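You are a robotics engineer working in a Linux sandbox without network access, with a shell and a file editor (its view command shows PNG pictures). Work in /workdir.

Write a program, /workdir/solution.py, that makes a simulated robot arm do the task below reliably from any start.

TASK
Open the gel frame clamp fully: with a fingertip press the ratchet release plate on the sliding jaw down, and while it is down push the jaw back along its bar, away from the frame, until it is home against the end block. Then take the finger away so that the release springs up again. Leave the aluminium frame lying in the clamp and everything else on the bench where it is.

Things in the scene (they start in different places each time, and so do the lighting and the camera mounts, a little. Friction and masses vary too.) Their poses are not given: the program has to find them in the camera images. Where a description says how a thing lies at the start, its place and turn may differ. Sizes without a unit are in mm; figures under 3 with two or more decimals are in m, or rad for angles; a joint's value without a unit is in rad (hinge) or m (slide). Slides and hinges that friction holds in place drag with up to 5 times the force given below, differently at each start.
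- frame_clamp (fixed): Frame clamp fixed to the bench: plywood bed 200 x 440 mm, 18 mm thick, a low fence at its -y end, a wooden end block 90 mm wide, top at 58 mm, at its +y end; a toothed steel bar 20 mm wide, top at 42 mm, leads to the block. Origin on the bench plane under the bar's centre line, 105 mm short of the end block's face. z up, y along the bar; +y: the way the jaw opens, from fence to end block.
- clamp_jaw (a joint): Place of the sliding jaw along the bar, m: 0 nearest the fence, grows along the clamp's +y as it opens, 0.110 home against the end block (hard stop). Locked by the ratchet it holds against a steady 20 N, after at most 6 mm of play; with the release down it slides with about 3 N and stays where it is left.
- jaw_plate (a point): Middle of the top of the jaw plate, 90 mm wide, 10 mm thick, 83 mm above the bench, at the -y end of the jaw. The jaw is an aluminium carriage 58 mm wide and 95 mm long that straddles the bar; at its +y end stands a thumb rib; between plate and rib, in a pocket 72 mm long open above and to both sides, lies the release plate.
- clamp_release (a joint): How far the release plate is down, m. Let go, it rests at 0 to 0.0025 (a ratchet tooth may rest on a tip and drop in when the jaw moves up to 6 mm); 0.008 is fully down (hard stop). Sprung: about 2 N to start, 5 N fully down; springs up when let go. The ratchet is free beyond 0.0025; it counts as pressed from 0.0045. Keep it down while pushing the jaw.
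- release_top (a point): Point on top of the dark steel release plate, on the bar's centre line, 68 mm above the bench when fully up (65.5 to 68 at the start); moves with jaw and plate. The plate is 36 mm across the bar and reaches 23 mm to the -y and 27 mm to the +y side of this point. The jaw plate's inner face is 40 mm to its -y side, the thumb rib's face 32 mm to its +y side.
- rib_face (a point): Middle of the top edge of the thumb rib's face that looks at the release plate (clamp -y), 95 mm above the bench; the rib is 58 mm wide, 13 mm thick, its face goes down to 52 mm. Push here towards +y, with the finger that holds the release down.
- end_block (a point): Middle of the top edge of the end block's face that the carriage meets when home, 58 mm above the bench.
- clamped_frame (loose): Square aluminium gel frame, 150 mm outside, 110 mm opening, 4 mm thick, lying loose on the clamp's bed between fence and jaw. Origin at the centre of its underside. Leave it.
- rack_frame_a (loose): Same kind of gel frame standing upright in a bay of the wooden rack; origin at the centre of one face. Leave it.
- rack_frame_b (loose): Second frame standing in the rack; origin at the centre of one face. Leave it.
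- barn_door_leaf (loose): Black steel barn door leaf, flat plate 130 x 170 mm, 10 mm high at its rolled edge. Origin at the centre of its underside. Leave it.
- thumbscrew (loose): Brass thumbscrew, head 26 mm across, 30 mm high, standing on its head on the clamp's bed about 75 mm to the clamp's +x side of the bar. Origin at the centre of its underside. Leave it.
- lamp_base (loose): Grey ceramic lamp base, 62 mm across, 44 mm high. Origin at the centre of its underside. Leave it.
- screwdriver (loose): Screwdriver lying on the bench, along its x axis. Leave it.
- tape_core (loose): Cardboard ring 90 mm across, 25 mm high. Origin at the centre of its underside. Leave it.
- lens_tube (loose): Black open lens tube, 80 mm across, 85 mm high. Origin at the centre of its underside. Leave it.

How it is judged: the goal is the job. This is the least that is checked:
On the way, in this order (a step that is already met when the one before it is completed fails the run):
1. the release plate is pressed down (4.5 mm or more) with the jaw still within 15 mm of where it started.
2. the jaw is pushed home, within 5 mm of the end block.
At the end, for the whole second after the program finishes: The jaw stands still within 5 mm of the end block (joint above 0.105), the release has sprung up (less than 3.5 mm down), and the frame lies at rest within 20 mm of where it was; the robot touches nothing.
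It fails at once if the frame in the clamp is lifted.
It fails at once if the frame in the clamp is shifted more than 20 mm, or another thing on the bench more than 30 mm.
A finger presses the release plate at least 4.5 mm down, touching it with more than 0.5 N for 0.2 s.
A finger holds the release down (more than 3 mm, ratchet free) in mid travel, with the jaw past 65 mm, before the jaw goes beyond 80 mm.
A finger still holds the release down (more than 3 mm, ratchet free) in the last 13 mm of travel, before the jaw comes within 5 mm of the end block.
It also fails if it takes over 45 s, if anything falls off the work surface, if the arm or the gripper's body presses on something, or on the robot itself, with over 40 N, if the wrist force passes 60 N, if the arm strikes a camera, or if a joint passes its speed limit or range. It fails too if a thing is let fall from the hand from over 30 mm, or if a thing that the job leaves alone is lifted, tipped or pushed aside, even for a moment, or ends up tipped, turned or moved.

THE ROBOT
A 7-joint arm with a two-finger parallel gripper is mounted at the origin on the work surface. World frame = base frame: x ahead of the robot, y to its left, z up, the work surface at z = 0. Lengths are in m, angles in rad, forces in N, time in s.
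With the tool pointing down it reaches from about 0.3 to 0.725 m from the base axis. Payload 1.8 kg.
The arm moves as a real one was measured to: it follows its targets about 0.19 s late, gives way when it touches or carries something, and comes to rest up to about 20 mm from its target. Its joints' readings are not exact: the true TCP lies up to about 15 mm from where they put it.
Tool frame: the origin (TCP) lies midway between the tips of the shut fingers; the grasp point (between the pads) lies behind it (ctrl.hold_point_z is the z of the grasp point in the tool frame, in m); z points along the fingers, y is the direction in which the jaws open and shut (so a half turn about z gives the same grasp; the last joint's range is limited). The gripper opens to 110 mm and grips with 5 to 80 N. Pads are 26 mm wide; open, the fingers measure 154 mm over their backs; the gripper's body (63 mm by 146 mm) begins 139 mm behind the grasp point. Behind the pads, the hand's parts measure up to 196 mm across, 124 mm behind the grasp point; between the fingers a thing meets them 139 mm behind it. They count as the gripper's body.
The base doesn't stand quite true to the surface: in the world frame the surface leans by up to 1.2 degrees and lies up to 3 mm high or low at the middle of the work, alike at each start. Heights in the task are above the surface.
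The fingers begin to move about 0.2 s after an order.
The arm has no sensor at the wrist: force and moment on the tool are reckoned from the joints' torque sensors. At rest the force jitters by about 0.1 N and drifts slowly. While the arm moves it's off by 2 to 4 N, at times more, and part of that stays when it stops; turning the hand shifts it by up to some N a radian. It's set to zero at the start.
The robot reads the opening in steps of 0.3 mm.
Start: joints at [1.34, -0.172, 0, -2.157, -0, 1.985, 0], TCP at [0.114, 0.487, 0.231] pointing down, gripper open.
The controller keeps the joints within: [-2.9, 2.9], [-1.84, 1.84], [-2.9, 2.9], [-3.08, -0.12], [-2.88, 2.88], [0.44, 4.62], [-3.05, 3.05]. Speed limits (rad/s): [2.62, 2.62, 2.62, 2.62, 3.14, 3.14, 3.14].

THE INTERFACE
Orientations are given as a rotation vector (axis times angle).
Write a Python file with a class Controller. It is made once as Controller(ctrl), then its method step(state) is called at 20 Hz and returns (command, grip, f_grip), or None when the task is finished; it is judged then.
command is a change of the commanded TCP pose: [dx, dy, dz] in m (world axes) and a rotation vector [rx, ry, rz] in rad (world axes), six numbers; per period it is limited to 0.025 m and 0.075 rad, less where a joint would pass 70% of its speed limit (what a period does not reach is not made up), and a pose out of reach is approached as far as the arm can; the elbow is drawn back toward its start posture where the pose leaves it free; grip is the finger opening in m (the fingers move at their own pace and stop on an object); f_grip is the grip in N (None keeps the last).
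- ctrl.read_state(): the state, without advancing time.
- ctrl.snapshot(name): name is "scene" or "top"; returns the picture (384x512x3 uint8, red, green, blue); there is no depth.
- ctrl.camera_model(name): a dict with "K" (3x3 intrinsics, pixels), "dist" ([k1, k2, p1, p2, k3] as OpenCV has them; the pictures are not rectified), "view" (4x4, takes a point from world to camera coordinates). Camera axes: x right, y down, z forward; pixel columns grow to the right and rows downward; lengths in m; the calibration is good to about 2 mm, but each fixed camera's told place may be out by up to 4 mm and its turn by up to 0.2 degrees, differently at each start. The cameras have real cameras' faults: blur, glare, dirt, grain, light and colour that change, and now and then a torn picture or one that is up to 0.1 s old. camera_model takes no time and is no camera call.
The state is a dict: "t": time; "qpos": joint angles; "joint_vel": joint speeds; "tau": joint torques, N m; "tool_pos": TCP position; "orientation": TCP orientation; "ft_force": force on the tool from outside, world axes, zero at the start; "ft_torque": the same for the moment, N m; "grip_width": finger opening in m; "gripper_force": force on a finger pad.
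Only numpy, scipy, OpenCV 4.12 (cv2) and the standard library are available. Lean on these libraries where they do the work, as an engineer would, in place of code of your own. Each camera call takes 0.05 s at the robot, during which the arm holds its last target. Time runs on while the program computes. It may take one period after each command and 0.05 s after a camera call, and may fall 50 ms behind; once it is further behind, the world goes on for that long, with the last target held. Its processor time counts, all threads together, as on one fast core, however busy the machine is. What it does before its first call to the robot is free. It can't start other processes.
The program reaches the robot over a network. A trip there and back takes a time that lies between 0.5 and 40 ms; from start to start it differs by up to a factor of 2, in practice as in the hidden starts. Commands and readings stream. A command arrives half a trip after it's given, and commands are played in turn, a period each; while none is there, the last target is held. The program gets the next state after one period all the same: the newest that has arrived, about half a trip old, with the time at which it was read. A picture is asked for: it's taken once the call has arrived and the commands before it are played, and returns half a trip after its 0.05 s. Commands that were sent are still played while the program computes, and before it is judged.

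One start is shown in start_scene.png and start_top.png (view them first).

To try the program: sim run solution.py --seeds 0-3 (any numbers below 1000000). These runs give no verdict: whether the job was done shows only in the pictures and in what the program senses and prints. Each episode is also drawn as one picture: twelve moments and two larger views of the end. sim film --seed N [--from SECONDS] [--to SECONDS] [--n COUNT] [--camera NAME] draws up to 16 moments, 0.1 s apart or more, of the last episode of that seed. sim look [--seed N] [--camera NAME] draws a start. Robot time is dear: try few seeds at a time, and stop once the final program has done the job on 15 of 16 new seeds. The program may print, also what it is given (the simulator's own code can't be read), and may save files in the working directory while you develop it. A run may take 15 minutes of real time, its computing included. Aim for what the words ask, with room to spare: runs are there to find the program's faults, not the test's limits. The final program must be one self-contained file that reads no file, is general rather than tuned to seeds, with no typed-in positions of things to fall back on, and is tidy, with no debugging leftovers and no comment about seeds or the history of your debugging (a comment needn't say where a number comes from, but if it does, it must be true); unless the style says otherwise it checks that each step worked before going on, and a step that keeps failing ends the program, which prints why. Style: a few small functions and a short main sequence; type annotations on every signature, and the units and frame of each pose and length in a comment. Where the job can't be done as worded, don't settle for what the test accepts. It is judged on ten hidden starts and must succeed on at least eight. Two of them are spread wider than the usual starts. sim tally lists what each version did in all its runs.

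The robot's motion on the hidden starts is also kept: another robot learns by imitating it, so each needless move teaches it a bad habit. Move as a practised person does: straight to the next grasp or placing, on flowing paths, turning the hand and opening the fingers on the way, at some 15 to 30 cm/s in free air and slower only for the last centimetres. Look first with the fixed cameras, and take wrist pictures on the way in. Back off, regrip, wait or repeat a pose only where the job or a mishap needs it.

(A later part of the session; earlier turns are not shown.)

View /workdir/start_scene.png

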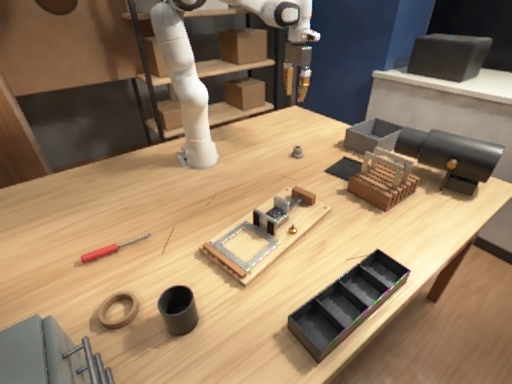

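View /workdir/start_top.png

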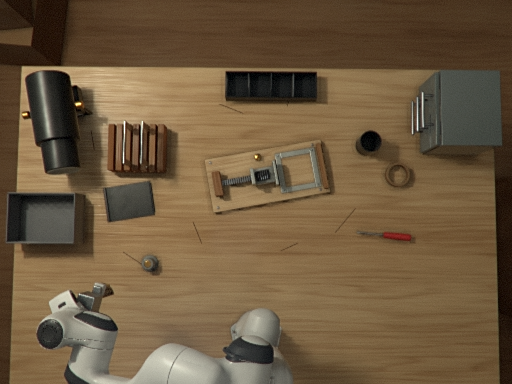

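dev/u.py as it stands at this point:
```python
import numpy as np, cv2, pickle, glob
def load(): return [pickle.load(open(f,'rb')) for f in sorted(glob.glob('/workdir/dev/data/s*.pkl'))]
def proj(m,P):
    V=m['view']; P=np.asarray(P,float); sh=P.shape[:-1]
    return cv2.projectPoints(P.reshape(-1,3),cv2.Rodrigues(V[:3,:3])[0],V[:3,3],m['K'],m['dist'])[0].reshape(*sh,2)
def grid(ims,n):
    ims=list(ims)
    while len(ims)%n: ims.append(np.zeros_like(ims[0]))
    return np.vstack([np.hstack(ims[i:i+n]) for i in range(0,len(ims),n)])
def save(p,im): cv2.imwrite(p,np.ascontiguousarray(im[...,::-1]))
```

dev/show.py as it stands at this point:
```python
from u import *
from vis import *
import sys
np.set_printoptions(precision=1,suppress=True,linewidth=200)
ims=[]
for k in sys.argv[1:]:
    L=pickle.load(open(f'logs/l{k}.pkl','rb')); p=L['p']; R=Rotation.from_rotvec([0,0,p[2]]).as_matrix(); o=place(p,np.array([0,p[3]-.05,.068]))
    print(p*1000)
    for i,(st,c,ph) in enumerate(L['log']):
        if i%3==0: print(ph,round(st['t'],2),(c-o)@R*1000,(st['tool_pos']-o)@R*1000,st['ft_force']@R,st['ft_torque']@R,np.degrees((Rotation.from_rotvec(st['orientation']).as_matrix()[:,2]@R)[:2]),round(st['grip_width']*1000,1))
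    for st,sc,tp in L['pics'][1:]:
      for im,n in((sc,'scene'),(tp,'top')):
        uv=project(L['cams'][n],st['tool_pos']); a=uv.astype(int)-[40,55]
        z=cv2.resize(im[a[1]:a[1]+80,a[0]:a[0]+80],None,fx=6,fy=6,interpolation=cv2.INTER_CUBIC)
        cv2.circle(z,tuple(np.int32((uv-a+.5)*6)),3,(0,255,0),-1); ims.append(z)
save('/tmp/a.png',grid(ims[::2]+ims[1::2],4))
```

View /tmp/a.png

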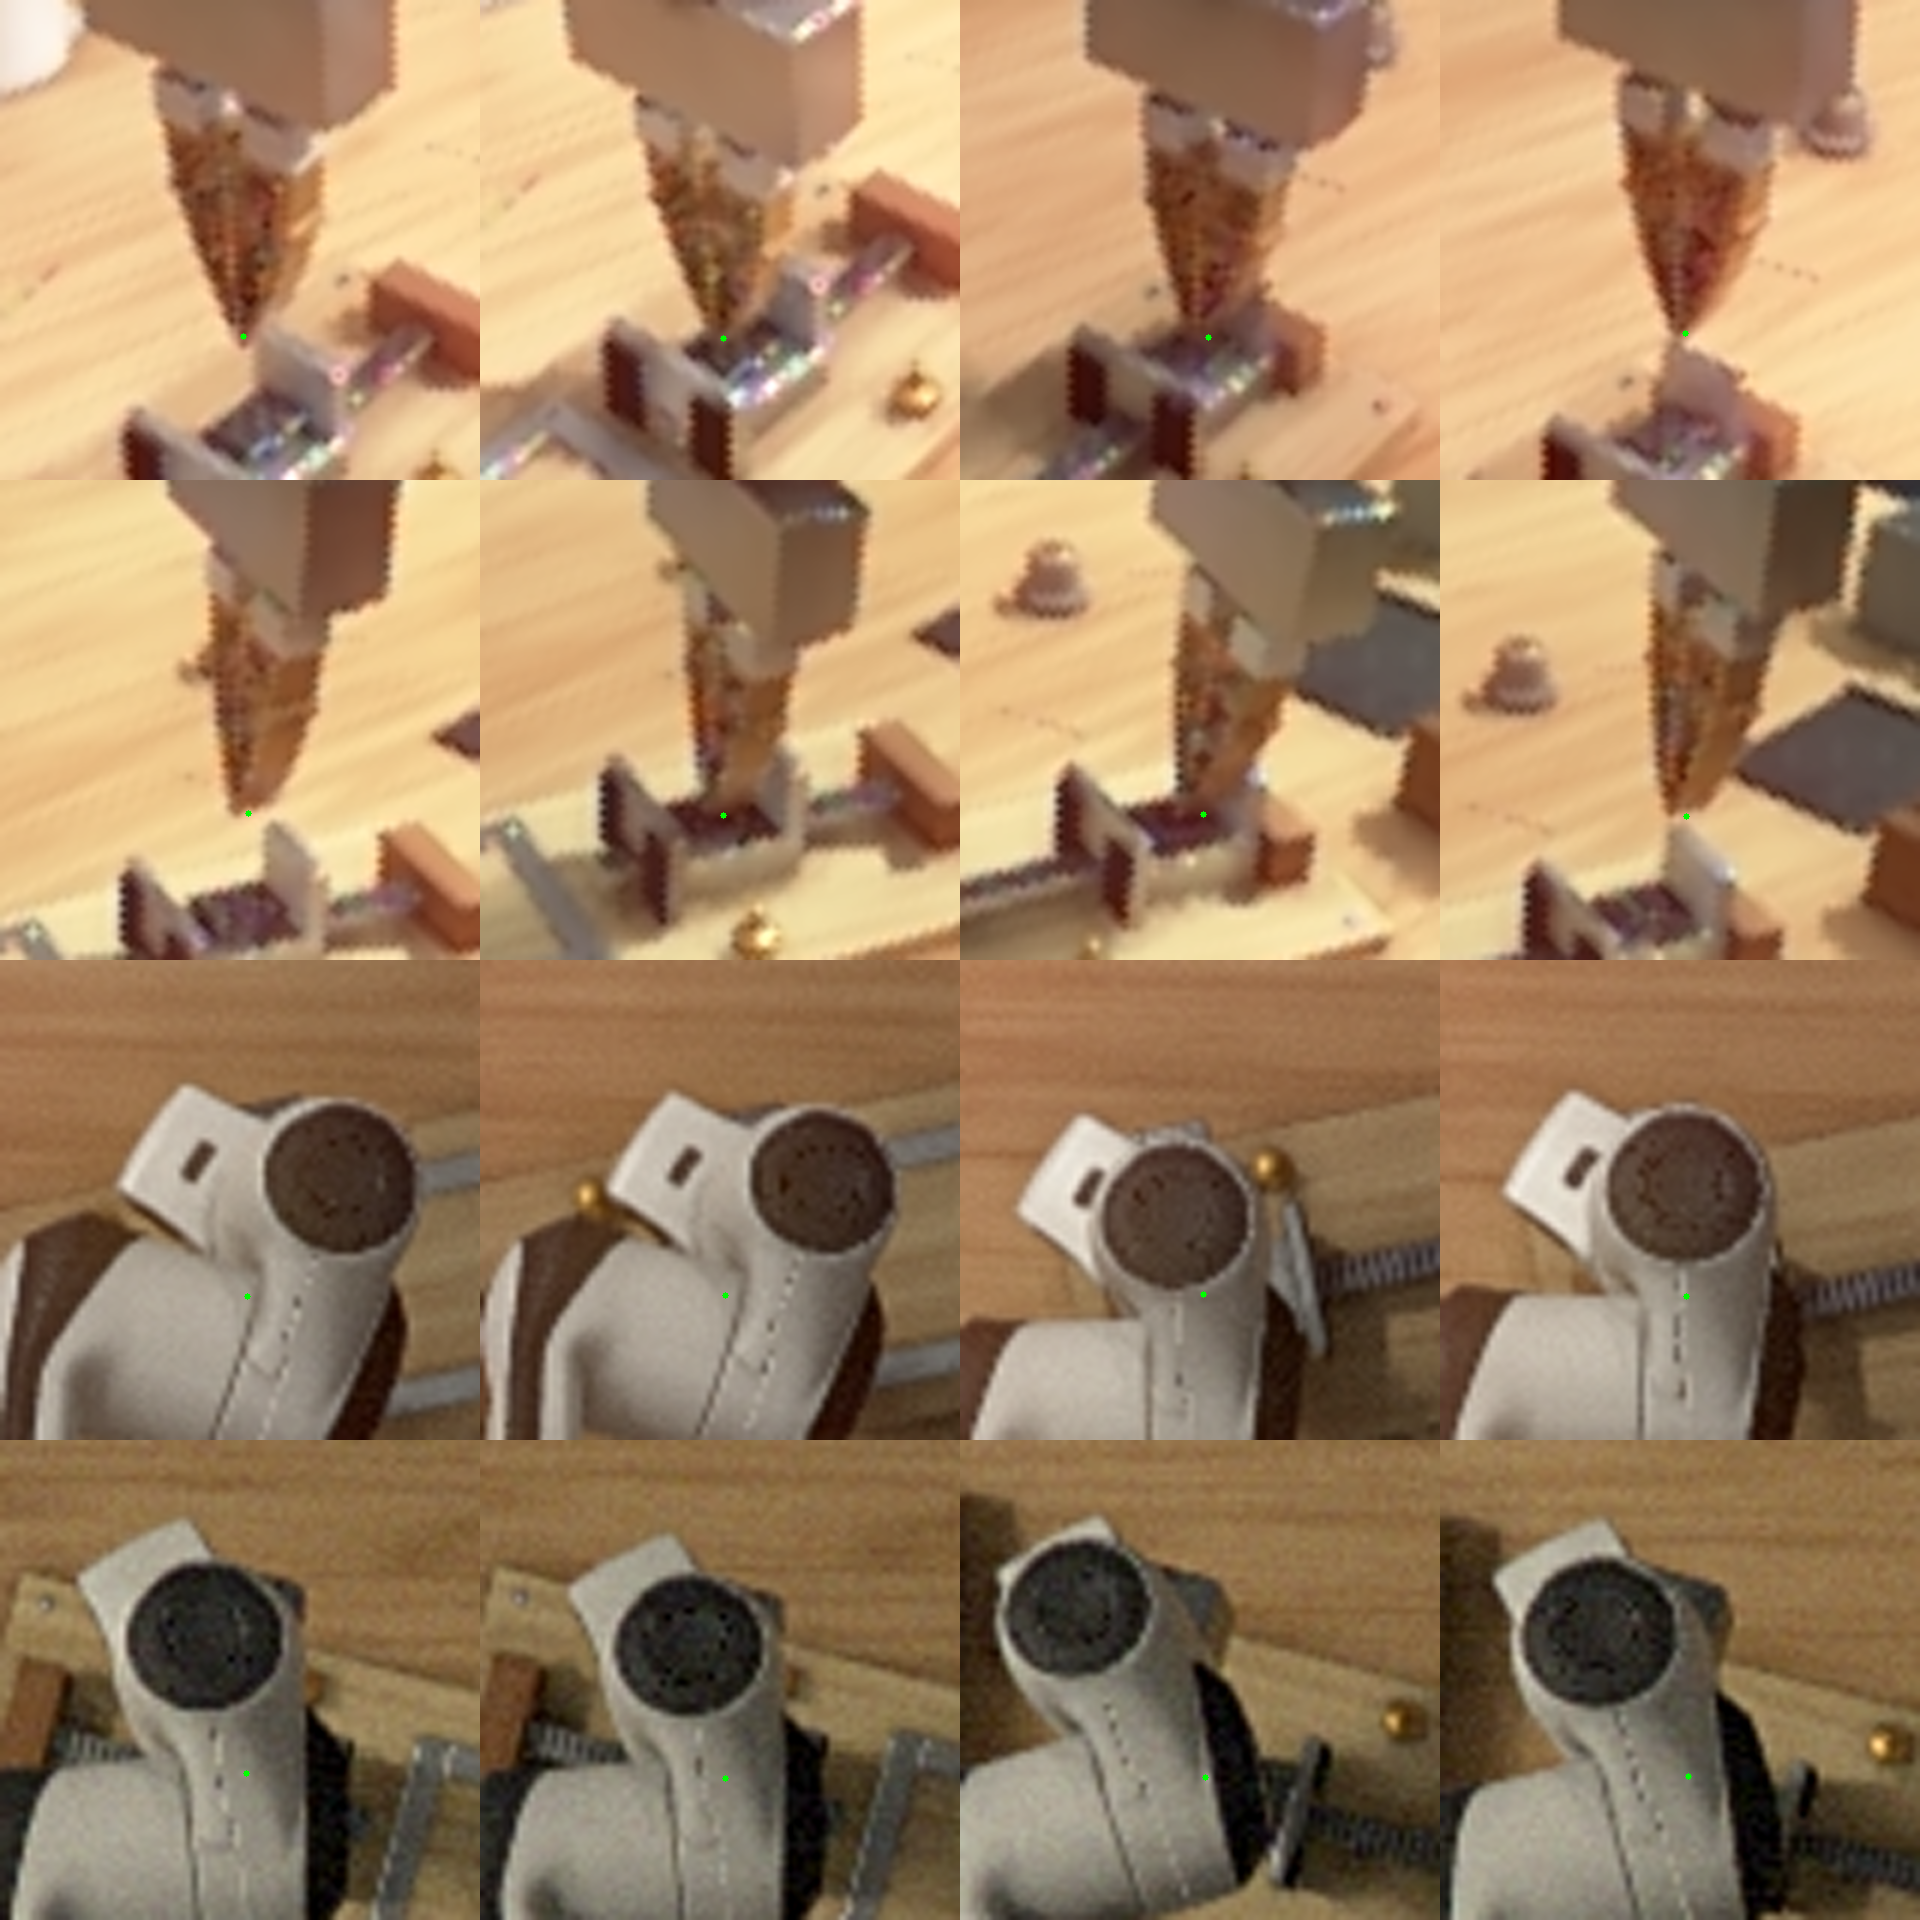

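```bash
cd /workdir; cat > solution.py <<'E'
"""Open the gel frame clamp: press the ratchet release with the shut fingertips,
push the jaw home by its thumb rib, and lift the hand away.

Units are m, rad, N and s unless stated. "World" is the robot's base frame. "Clamp" is
the clamp's frame: y along the bar towards the end block, z up from the bench.
"""
from itertools import product
from typing import Any, Callable, Generator, Optional

import cv2
import numpy as np
from scipy.optimize import approx_fprime, least_squares
from scipy.spatial.transform import Rotation

Array = np.ndarray
Motion = Generator[Array, None, Any]  # yields one TCP command (world, m and rad) a period

DT = 0.05  # s, control period
TRIES = 3
UP = np.array([0.0, 0.0, 1.0])

# Clamp frame, m; points on the jaw are given for jaw place 0.
JAW_HOME = 0.110
PRESS_POINT = np.array([0.0, -0.054, 0.068])  # on the release, in the middle of the pocket
TCP_AT_RIB = -0.031  # y of the TCP when the fingers' side meets the rib

# Heights above the release plate, m.
HOVER = 0.045  # the way is straight down from here
SLOW_FROM = 0.020
CLEAR = 0.085
DEEPEST = -0.045  # the target goes no lower in search of the plate

CRUISE, PUSH_SPEED, CREEP = 0.28, 0.12, 0.04  # m/s
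ACCEL = 0.5  # m/s^2
TRIM_GAIN = 0.1  # share of the path error that is taken out each period
TOUCH_FORCE, HOLD_FORCE, JAM_FORCE = 8.0, 13.0, 30.0  # N
RETRY_OPENING = 0.030  # m; puts a fingertip on either side of a press that missed

BENCH, BED, FRAME, WOOD, BAR, CARRIAGE, RELEASE, UPRIGHT = SURFACES = range(8)
WARMTH = (0.0, 0.0, -1.0, 0.6, -1.0, -1.0, -1.0, -1.0)  # red over blue, relative to the bench


class Failure(Exception):
    """A step of the job did not work."""


# ---------------------------------------------------------------- seeing

def transform(pose: Array, points: Array) -> Array:
    """Points (m) of a frame with pose [x m, y m, yaw rad], in that frame's parent."""
    return points @ Rotation.from_rotvec(pose[2] * UP).as_matrix().T + [pose[0], pose[1], 0.0]


def box(width: float, y0: float, y1: float, z0: float, z1: float) -> Array:
    """Corners (m) of a box centred on x = 0; the arguments are in mm."""
    return np.array(list(product((-width / 2, width / 2), (y0, y1), (z0, z1)))) / 1000


def clamp_boxes(jaw: float, frame: Array) -> list[tuple[int, Array]]:
    """(surface, corners in the clamp frame, m) in drawing order, for a jaw place (m) and
    the loose frame's offset [x m, y m, yaw rad] from its seat at the fence."""
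    slide, seat = np.array([0.0, jaw, 0.0]), frame + [0.0, -0.184, 0.0]
    return [(BED, box(200, -286, 154, 0, 18)),
            (FRAME, transform(seat, box(150, -75, 75, 18, 22))),
            (BED, transform(seat, box(110, -55, 55, 22, 22))),
            (WOOD, box(170, -283, -262, 18, 32)),
            (WOOD, box(90, 105, 135, 18, 58)),
            (BAR, box(20, -95, 105, 18, 42)),
            (CARRIAGE, box(58, -100, -5, 20, 52) + slide),
            (UPRIGHT, box(58, -18, -5, 52, 95) + slide),
            (RELEASE, box(36, -73, -23, 60, 67) + slide),
            (UPRIGHT, box(90, -100, -90, 22, 83) + slide)]


def project(camera: dict, points: Array) -> Array:
    """Pixels (column, row) of world points (m)."""
    view = camera["view"]
    pixels, _ = cv2.projectPoints(points.reshape(-1, 3), cv2.Rodrigues(view[:3, :3])[0],
                                  view[:3, 3], camera["K"], camera["dist"])
    return pixels.reshape(*points.shape[:-1], 2)


def fill(canvas: Array, pixels: Array, value: float) -> Array:
    """Paint the convex hull of the pixels (column, row)."""
    return cv2.fillConvexPoly(canvas, cv2.convexHull(np.int32(pixels * 16)), value, shift=4)


def look(ctrl: Any, name: str) -> Array:
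    """Log red/blue, red/green and brightness; the median of three drops torn pictures."""
    log = np.log(np.median([ctrl.snapshot(name) for _ in range(3)], axis=0) + 10.0)
    colours = np.dstack([log[..., 0] - log[..., 2], log[..., 0] - log[..., 1], 0.3 * log.mean(2)])
    return cv2.GaussianBlur(colours.astype(np.float32), (0, 0), 0.6)


def rough_pose(picture: Array, camera: dict) -> tuple[float, Array]:
    """Best template match on a map of the bench: score, clamp pose (world; m, m, rad)."""
    cell = 0.006  # m
    xs, ys = np.arange(0.1, 1.0, cell), np.arange(-0.6, 0.6, cell)  # world, m
    grid = np.stack(np.broadcast_arrays(xs, ys[:, None], 0.04), axis=-1)
    bench = cv2.remap(picture[..., 0], np.float32(project(camera, grid)), None,
                      cv2.INTER_LINEAR, borderMode=cv2.BORDER_REPLICATE)
    bench = np.clip(bench - cv2.GaussianBlur(bench, (0, 0), 8), -0.3, 0.3)
    boxes, matches = clamp_boxes(0.03, np.zeros(3)), []
    for yaw in np.radians(np.arange(-180, 180, 4)):
        cells = transform([0, 0, yaw], np.array([b for _, b in boxes]))[..., :2] / cell
        low = np.floor(cells.min((0, 1)))
        template = np.zeros(np.int32(cells.max((0, 1)) - low + 2)[::-1], np.float32)
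        for (surface, _), corners in zip(boxes, cells):
            fill(template, corners - low, WARMTH[surface])
        template = cv2.GaussianBlur(template, (0, 0), 1) - cv2.GaussianBlur(template, (0, 0), 8)
        _, score, _, at = cv2.minMaxLoc(cv2.matchTemplate(bench, template, cv2.TM_CCOEFF_NORMED))
        matches.append((score, np.r_[[xs[0], ys[0]] + (at - low) * cell, yaw]))
    return max(matches, key=lambda match: match[0])


def misfit(picture: Array, camera: dict, near: Array) -> Callable[[Array], Array]:
    """Pixel residuals around the clamp pose `near` (world; m, m, rad), as a function of a
    layout: [clamp pose (world; m, m, rad), jaw place (m), frame offset (clamp; m, m, rad)].
    The colour of each surface and a smooth shading are fitted to the picture."""
    outline = project(camera, transform(near, box(230, -305, 170, 0, 60)))
    low = np.maximum(np.int32(outline.min(0)), 0)
    high = np.int32(outline.max(0)) + 1
    patch = picture[low[1]:high[1], low[0]:high[0]]
    rows, columns = patch.shape[:2]
    inside = fill(np.zeros((rows, columns), np.uint8), outline - low, 1) > 0
    v, u = np.mgrid[-1:1:rows * 1j, -1:1:columns * 1j][:, inside]
    seen, fine = patch[inside], 4

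    def residuals(layout: Array) -> Array:
        labels = np.full((rows * fine, columns * fine), BENCH, np.uint8)
        for surface, corners in clamp_boxes(layout[3], layout[4:]):
            pixels = project(camera, transform(layout, corners)) - low
            fill(labels, (pixels + 0.5) * fine - 0.5, surface)
        masks = [cv2.resize(cv2.inRange(labels, s, s), (columns, rows), interpolation=cv2.INTER_AREA)
                 for s in SURFACES]
        cover = [cv2.GaussianBlur(m / np.float32(255), (0, 0), 0.9)[inside] for m in masks]
        basis = np.column_stack(cover + [u, v, u * u, u * v, v * v])
        colours = np.linalg.lstsq(basis.T @ basis, basis.T @ seen, rcond=None)[0]
        return (seen - basis @ colours).ravel()

    return residuals


def fit_layout(picture: Array, camera: dict, near: Array) -> Array:
    """The layout (see `misfit`) that explains the picture, from a rough clamp pose."""
    residuals = misfit(picture, camera, near)
    guesses = [np.r_[near, jaw, 0.0, 0.0, 0.0] for jaw in np.linspace(0.0, JAW_HOME, 12)]
    guess = min(guesses, key=lambda layout: np.linalg.norm(residuals(layout)))
    steps = np.array([0.001, 0.001, 0.005, 0.001, 0.001, 0.001, 0.01])  # m and rad, as a layout
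    return least_squares(residuals, guess, lambda x: approx_fprime(x - steps / 2, residuals, steps),
                         x_scale=steps, max_nfev=8).x


def find_clamp(ctrl: Any) -> tuple[Array, float]:
    """Clamp pose (world; m, m, rad) and jaw place (m), from the top camera."""
    camera = ctrl.camera_model("top")
    for _ in range(TRIES):
        picture = look(ctrl, "top")
        score, near = rough_pose(picture, camera)
        if score > 0.5:
            layout = fit_layout(picture, camera, near)
            if np.linalg.norm(layout[:2] - near[:2]) < 0.03:
                return layout[:3], layout[3]
    raise Failure("the clamp was not found in the top picture")


def find_jaw(ctrl: Any, clamp: Array) -> float:
    """Jaw place (m), from the scene camera, which sees under the arm."""
    return fit_layout(look(ctrl, "scene"), ctrl.camera_model("scene"), clamp)[3]


# ---------------------------------------------------------------- moving

class Arm:
    """The latest readings and the commanded TCP position (world, m and N)."""

    def __init__(self, state: dict) -> None:
        self.read(state)
        self.target = self.position.copy()
        self.trim = np.zeros(3)  # added to a path to cancel the arm's droop and friction
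        self.opening = 0.0

    def read(self, state: dict) -> None:
        self.position = np.array(state["tool_pos"])
        self.force = np.array(state["ft_force"])
        self.axes = Rotation.from_rotvec(state["orientation"]).as_matrix()

    def command(self, point: Array, turn: float = 0.0) -> Array:
        """The command towards a point (world, m), turning about the vertical (rad)."""
        move = point + self.trim - self.target
        move *= 0.024 / max(np.linalg.norm(move), 0.024)
        self.target += move
        return np.r_[move, turn * UP]


def ramp(done: float, left: float, top: float, end: float) -> float:
    """Speed (m/s) with `done` m behind and `left` m ahead: from rest by `top` to `end`."""
    return min(top, np.sqrt(2 * ACCEL * done) + ACCEL * DT, np.sqrt(end**2 + ACCEL * max(left, 0.0)))


def approach(arm: Arm, spot: Array, along: Array) -> Motion:
    """Swing in one curve to just above `spot` (world, m), arriving straight down at creep
    speed, with the flat side of the fingers turned to face `along` (world direction)."""
    start, hover = arm.target - arm.trim, spot + HOVER * UP
    above = np.r_[spot[:2], start[2]]
    u = np.linspace(0.0, 1.0, 600)[:, None]
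    curve = (1 - u)**3 * start + 3 * u * (1 - u) * above + u**3 * hover
    path = np.vstack([curve, np.linspace(hover, spot + SLOW_FROM * UP, 30)])
    arc = np.r_[0.0, np.cumsum(np.linalg.norm(np.diff(path, axis=0), axis=1))]
    heading = np.arctan2(along[1], along[0]) - np.arctan2(arm.axes[1, 0], arm.axes[0, 0])
    turn = (heading + np.pi / 2) % np.pi - np.pi / 2
    done = turned = 0.0
    while done < arc[-1]:
        if np.linalg.norm(arm.force) > JAM_FORCE:
            raise Failure("the hand met something on its way to the clamp")
        done += ramp(done, arc[-1] - done, CRUISE, CREEP) * DT
        nearest = path[np.argmin(np.linalg.norm(path - arm.position, axis=1))]
        if np.linalg.norm(nearest[:2] - spot[:2]) < 0.1:
            arm.trim[:2] += TRIM_GAIN * (nearest - arm.position)[:2]
        angle = turn * np.sin(np.pi / 2 * min(done / (0.8 * arc[-1]), 1.0))**2
        yield arm.command(np.array([np.interp(done, arc, axis) for axis in path.T]), angle - turned)
        turned = angle


def felt_spring(heights: Array, forces: Array) -> bool:
    """Whether a descent (world z, m; upward force, N) gave way softly before it stopped."""
    rise = heights - heights[-1]
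    sprung, free = forces[(rise > 0.001) & (rise < 0.005)], forces[(rise > 0.009) & (rise < 0.02)]
    return bool(len(sprung) and len(free) and np.median(sprung) - np.median(free) > 1.2)


def press(arm: Arm, spot: Array) -> Motion:
    """Creep down on `spot` (world, m) to a firm stop; returns whether it was the release."""
    heights, forces = [], []
    for height in np.arange(SLOW_FROM, DEEPEST, -CREEP * DT):
        heights.append(arm.position[2])
        forces.append(arm.force[2])
        stopped = len(heights) > 2 and heights[-2] - heights[-1] < 0.0005
        if stopped and forces[-1] - min(forces) > TOUCH_FORCE:
            return felt_spring(np.array(heights), np.array(forces))
        arm.trim[:2] += TRIM_GAIN * (spot - arm.position)[:2]
        yield arm.command(spot + height * UP)
    return False


def push(arm: Arm, home: Array, along: Array) -> Motion:
    """Hold the release down and push `along` the bar (world direction) until the TCP stalls
    near `home` (world, m); returns False if it jams or overruns instead."""
    across, landing = np.cross(along, UP), arm.position
    point, done, lefts, drags = arm.target - arm.trim, 0.0, [], []
    while done < (home - landing) @ along + 0.12:
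        left, resistance = (home - arm.position) @ along, -arm.force @ along
        lefts.append(left)
        stalled = len(lefts) > 4 and lefts[-4] - left < 0.001
        if not stalled:
            drags.append(resistance)
        if stalled and left < 0.025 and resistance > np.median(drags[-15:]) + 4.0:
            return True
        if resistance > JAM_FORCE or left < -0.03:
            return False
        step = ramp(done, left - 0.03, PUSH_SPEED, CREEP) * DT
        done += step
        point = (point + step * along + 1e-4 * (arm.force[2] - HOLD_FORCE) * UP
                 + TRIM_GAIN * ((landing - arm.position) @ across) * across)
        yield arm.command(point)
    return False


def withdraw(arm: Arm, height: float) -> Motion:
    """Ease off the push and rise to `height` (world z, m) in one move."""
    arm.trim[:] = 0.0
    start, end = arm.target.copy(), np.r_[arm.position[:2], height]
    for t in np.arange(1, 21) / 20:
        eased, risen = np.sin(np.pi / 2 * np.array([min(3 * t, 1.0), t]))**2
        yield arm.command(start + (end - start) * [eased, eased, risen])
    for _ in range(20):
        if arm.position[2] > height - 0.02:
            return
        yield arm.command(end)
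    raise Failure("the fingers did not come free of the jaw")


def correct_aim(arm: Arm, spot: Array) -> float:
    """After a press that missed `spot` (world, m): the shift along the bar (m) to try next."""
    rise = arm.position[2] - spot[2]
    if rise > 0.008:  # on top of the rib (27 mm above the release) or the jaw plate (15 mm)
        return -0.018 if rise > 0.021 else 0.018
    arm.opening = RETRY_OPENING  # beside the release
    return 0.0


def open_clamp(ctrl: Any, arm: Arm) -> Motion:
    """The main sequence."""
    clamp, jaw = find_clamp(ctrl)
    along = transform([0.0, 0.0, clamp[2]], np.array([0.0, 1.0, 0.0]))  # world direction
    shift = 0.0  # m along the bar
    for _ in range(TRIES):
        spot = transform(clamp, PRESS_POINT) + (jaw + shift) * along  # world, m
        home = transform(clamp, np.array([0.0, TCP_AT_RIB + JAW_HOME + shift, 0.0]))  # world, m
        yield from approach(arm, spot, along)
        if not (yield from press(arm, spot)):
            reason = "the fingertips did not feel the release give way"
            shift += correct_aim(arm, spot)
            yield from withdraw(arm, spot[2] + CLEAR)
        else:
            at_stop = yield from push(arm, home, along)
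            yield from withdraw(arm, spot[2] + CLEAR)
            jaw = find_jaw(ctrl, clamp)
            if jaw > JAW_HOME - (0.012 if at_stop else 0.003):
                print("The jaw is home and the release is let go.")
                return
            reason = f"the jaw stands {1000 * (JAW_HOME - jaw):.0f} mm short of the end block"
        print(f"Try failed: {reason}.")
    raise Failure(f"no success in {TRIES} tries; in the last, {reason}")


class Controller:
    def __init__(self, ctrl: Any) -> None:
        self.arm = Arm(ctrl.read_state())
        self.job = open_clamp(ctrl, self.arm)

    def step(self, state: dict) -> Optional[tuple[Array, float, float]]:
        """(TCP command, finger opening in m, grip in N), or None at the end."""
        self.arm.read(state)
        try:
            return next(self.job), self.arm.opening, 20.0
        except StopIteration:
            return None
        except Failure as failure:
            print(f"Giving up: {failure}.")
            return None
E
cd dev; cat > t1.py <<'E'
from u import *
import sys,time; sys.path.insert(0,'..'); import solution as S
np.set_printoptions(precision=1,suppress=True,linewidth=200); cv2.setNumThreads(1)
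class C:
    def __init__(s,d): s.d=d; s.i=0
    def snapshot(s,n): s.i+=1; return s.d[n][s.i%len(s.d[n])]
    def camera_model(s,n): return s.d[n+'_m']
for d in load():
    c=C(d); t=time.time(); p,q=S.find_clamp(c); t1=time.time()
    sc=S.rough_pose(S.look(c,'top'),d['top_m'])[0]
    t2=time.time(); l=S.fit_layout(S.look(c,'scene'),d['scene_m'],p)
    print(round(sc,2),np.r_[p,q]*1e3,(l[:4]-np.r_[p,q])*1e3,round(t1-t,2),round(time.time()-t2,2),[round(np.abs(d[n][0]*1.-d[n][1]).mean(),1) for n in('top','scene')])
for k in('00','01'):
    L=pickle.load(open(f'logs/l{k}.pkl','rb'))
    print(S.find_jaw(C(dict(scene=[L['pics'][-1][1]],scene_m=L['cams']['scene'])),L['p'][:3]))
E
OMP_NUM_THREADS=1 python3 t1.py
```

```text
0.79 [ 587.7  -40.  -443.    43.1] [ -8.2  -1.5  -2.  -23.1] 0.3 0.22 [np.float64(2.4), np.float64(15.0)]
0.77 [ 542.5   93.7 -242.7   36.7] [ -2.1  -4.1 -16.   -8.9] 0.25 0.2 [np.float64(6.1), np.float64(18.7)]
0.81 [542.7  37.7 337.1  15.2] [  5.2 -11.  -21.   -7. ] 0.23 0.21 [np.float64(2.7), np.float64(17.4)]
0.68 [545.6 -79.6 240.1   8.9] [ 1.7 -4.6 -8.6 -4.3] 0.21 0.29 [np.float64(2.8), np.float64(3.4)]
0.81 [ 541.9   17.9 -191.6    6.2] [ 7.2 -8.2 -7.5 -6.2] 0.23 0.25 [np.float64(3.7), np.float64(10.0)]
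0.77 [ 591.8  -19.7 -349.4   31. ] [-4.9  5.6  2.5  0.2] 0.25 0.26 [np.float64(6.5), np.float64(5.5)]
0.76 [ 661.6  -23.3 -300.    52.1] [ 2.1  1.5 -1.6 -3.6] 0.24 0.21 [np.float64(7.4), np.float64(5.8)]
0.73 [469.2  64.3 -39.1  18.2] [ -1.9  -0.9 -27.6  -3.7] 0.21 0.21 [np.float64(2.6), np.float64(3.8)]
0.76 [440.  109.2 218.7  43.1] [ 2.5 -1.5 -9.  -2.1] 0.25 0.16 [np.float64(8.1), np.float64(0.1)]
0.72 [527.4 -57.3  12.3  35.7] [ -9.6   0.2 -30.1  -8.6] 0.22 0.29 [np.float64(8.9), np.float64(2.5)]
0.73 [470.5 148.5 -58.2   6.3] [  0.2  -3.  -22.8  -6.1] 0.26 0.16 [np.float64(28.6), np.float64(3.4)]
0.82 [617.8  73.8  38.   28.2] [  1.4   0.3 -25.9  -3. ] 0.26 0.27 [np.float64(2.8), np.float64(1.1)]
0.1058914293136322
0.10394888696247108
```

```bash
cd /workdir/dev; python3 -c "
from u import *
D=load()
save('/tmp/a.png',grid(D[10]['top']+D[0]['scene']+D[1]['scene']+D[2]['scene'],4))
ims=[]
import sys; sys.path.insert(0,'..'); import solution as S
for d in D:
    class C:
        def snapshot(s,n): return d[n][0]
        def camera_model(s,n): return d[n+'_m']
    p,q=S.find_clamp(C()); c=proj(d['scene_m'],S.transform(p,np.array([0,0,.05]))).astype(int)-[45,30]
    z=cv2.resize(d['scene'][1][c[1]:c[1]+64,c[0]:c[0]+80],None,fx=6,fy=6,interpolation=cv2.INTER_CUBIC)
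    for s,b in S.clamp_boxes(q,np.zeros(3)):
        if s in(3,7): cv2.polylines(z,[cv2.convexHull(np.int32((proj(d['scene_m'],S.transform(p,b))-c+.5)*6))],True,(0,255,0))
    ims.append(z)
save('/tmp/b.png',grid(ims,4))
"
```

View /tmp/a.png

View /tmp/b.png

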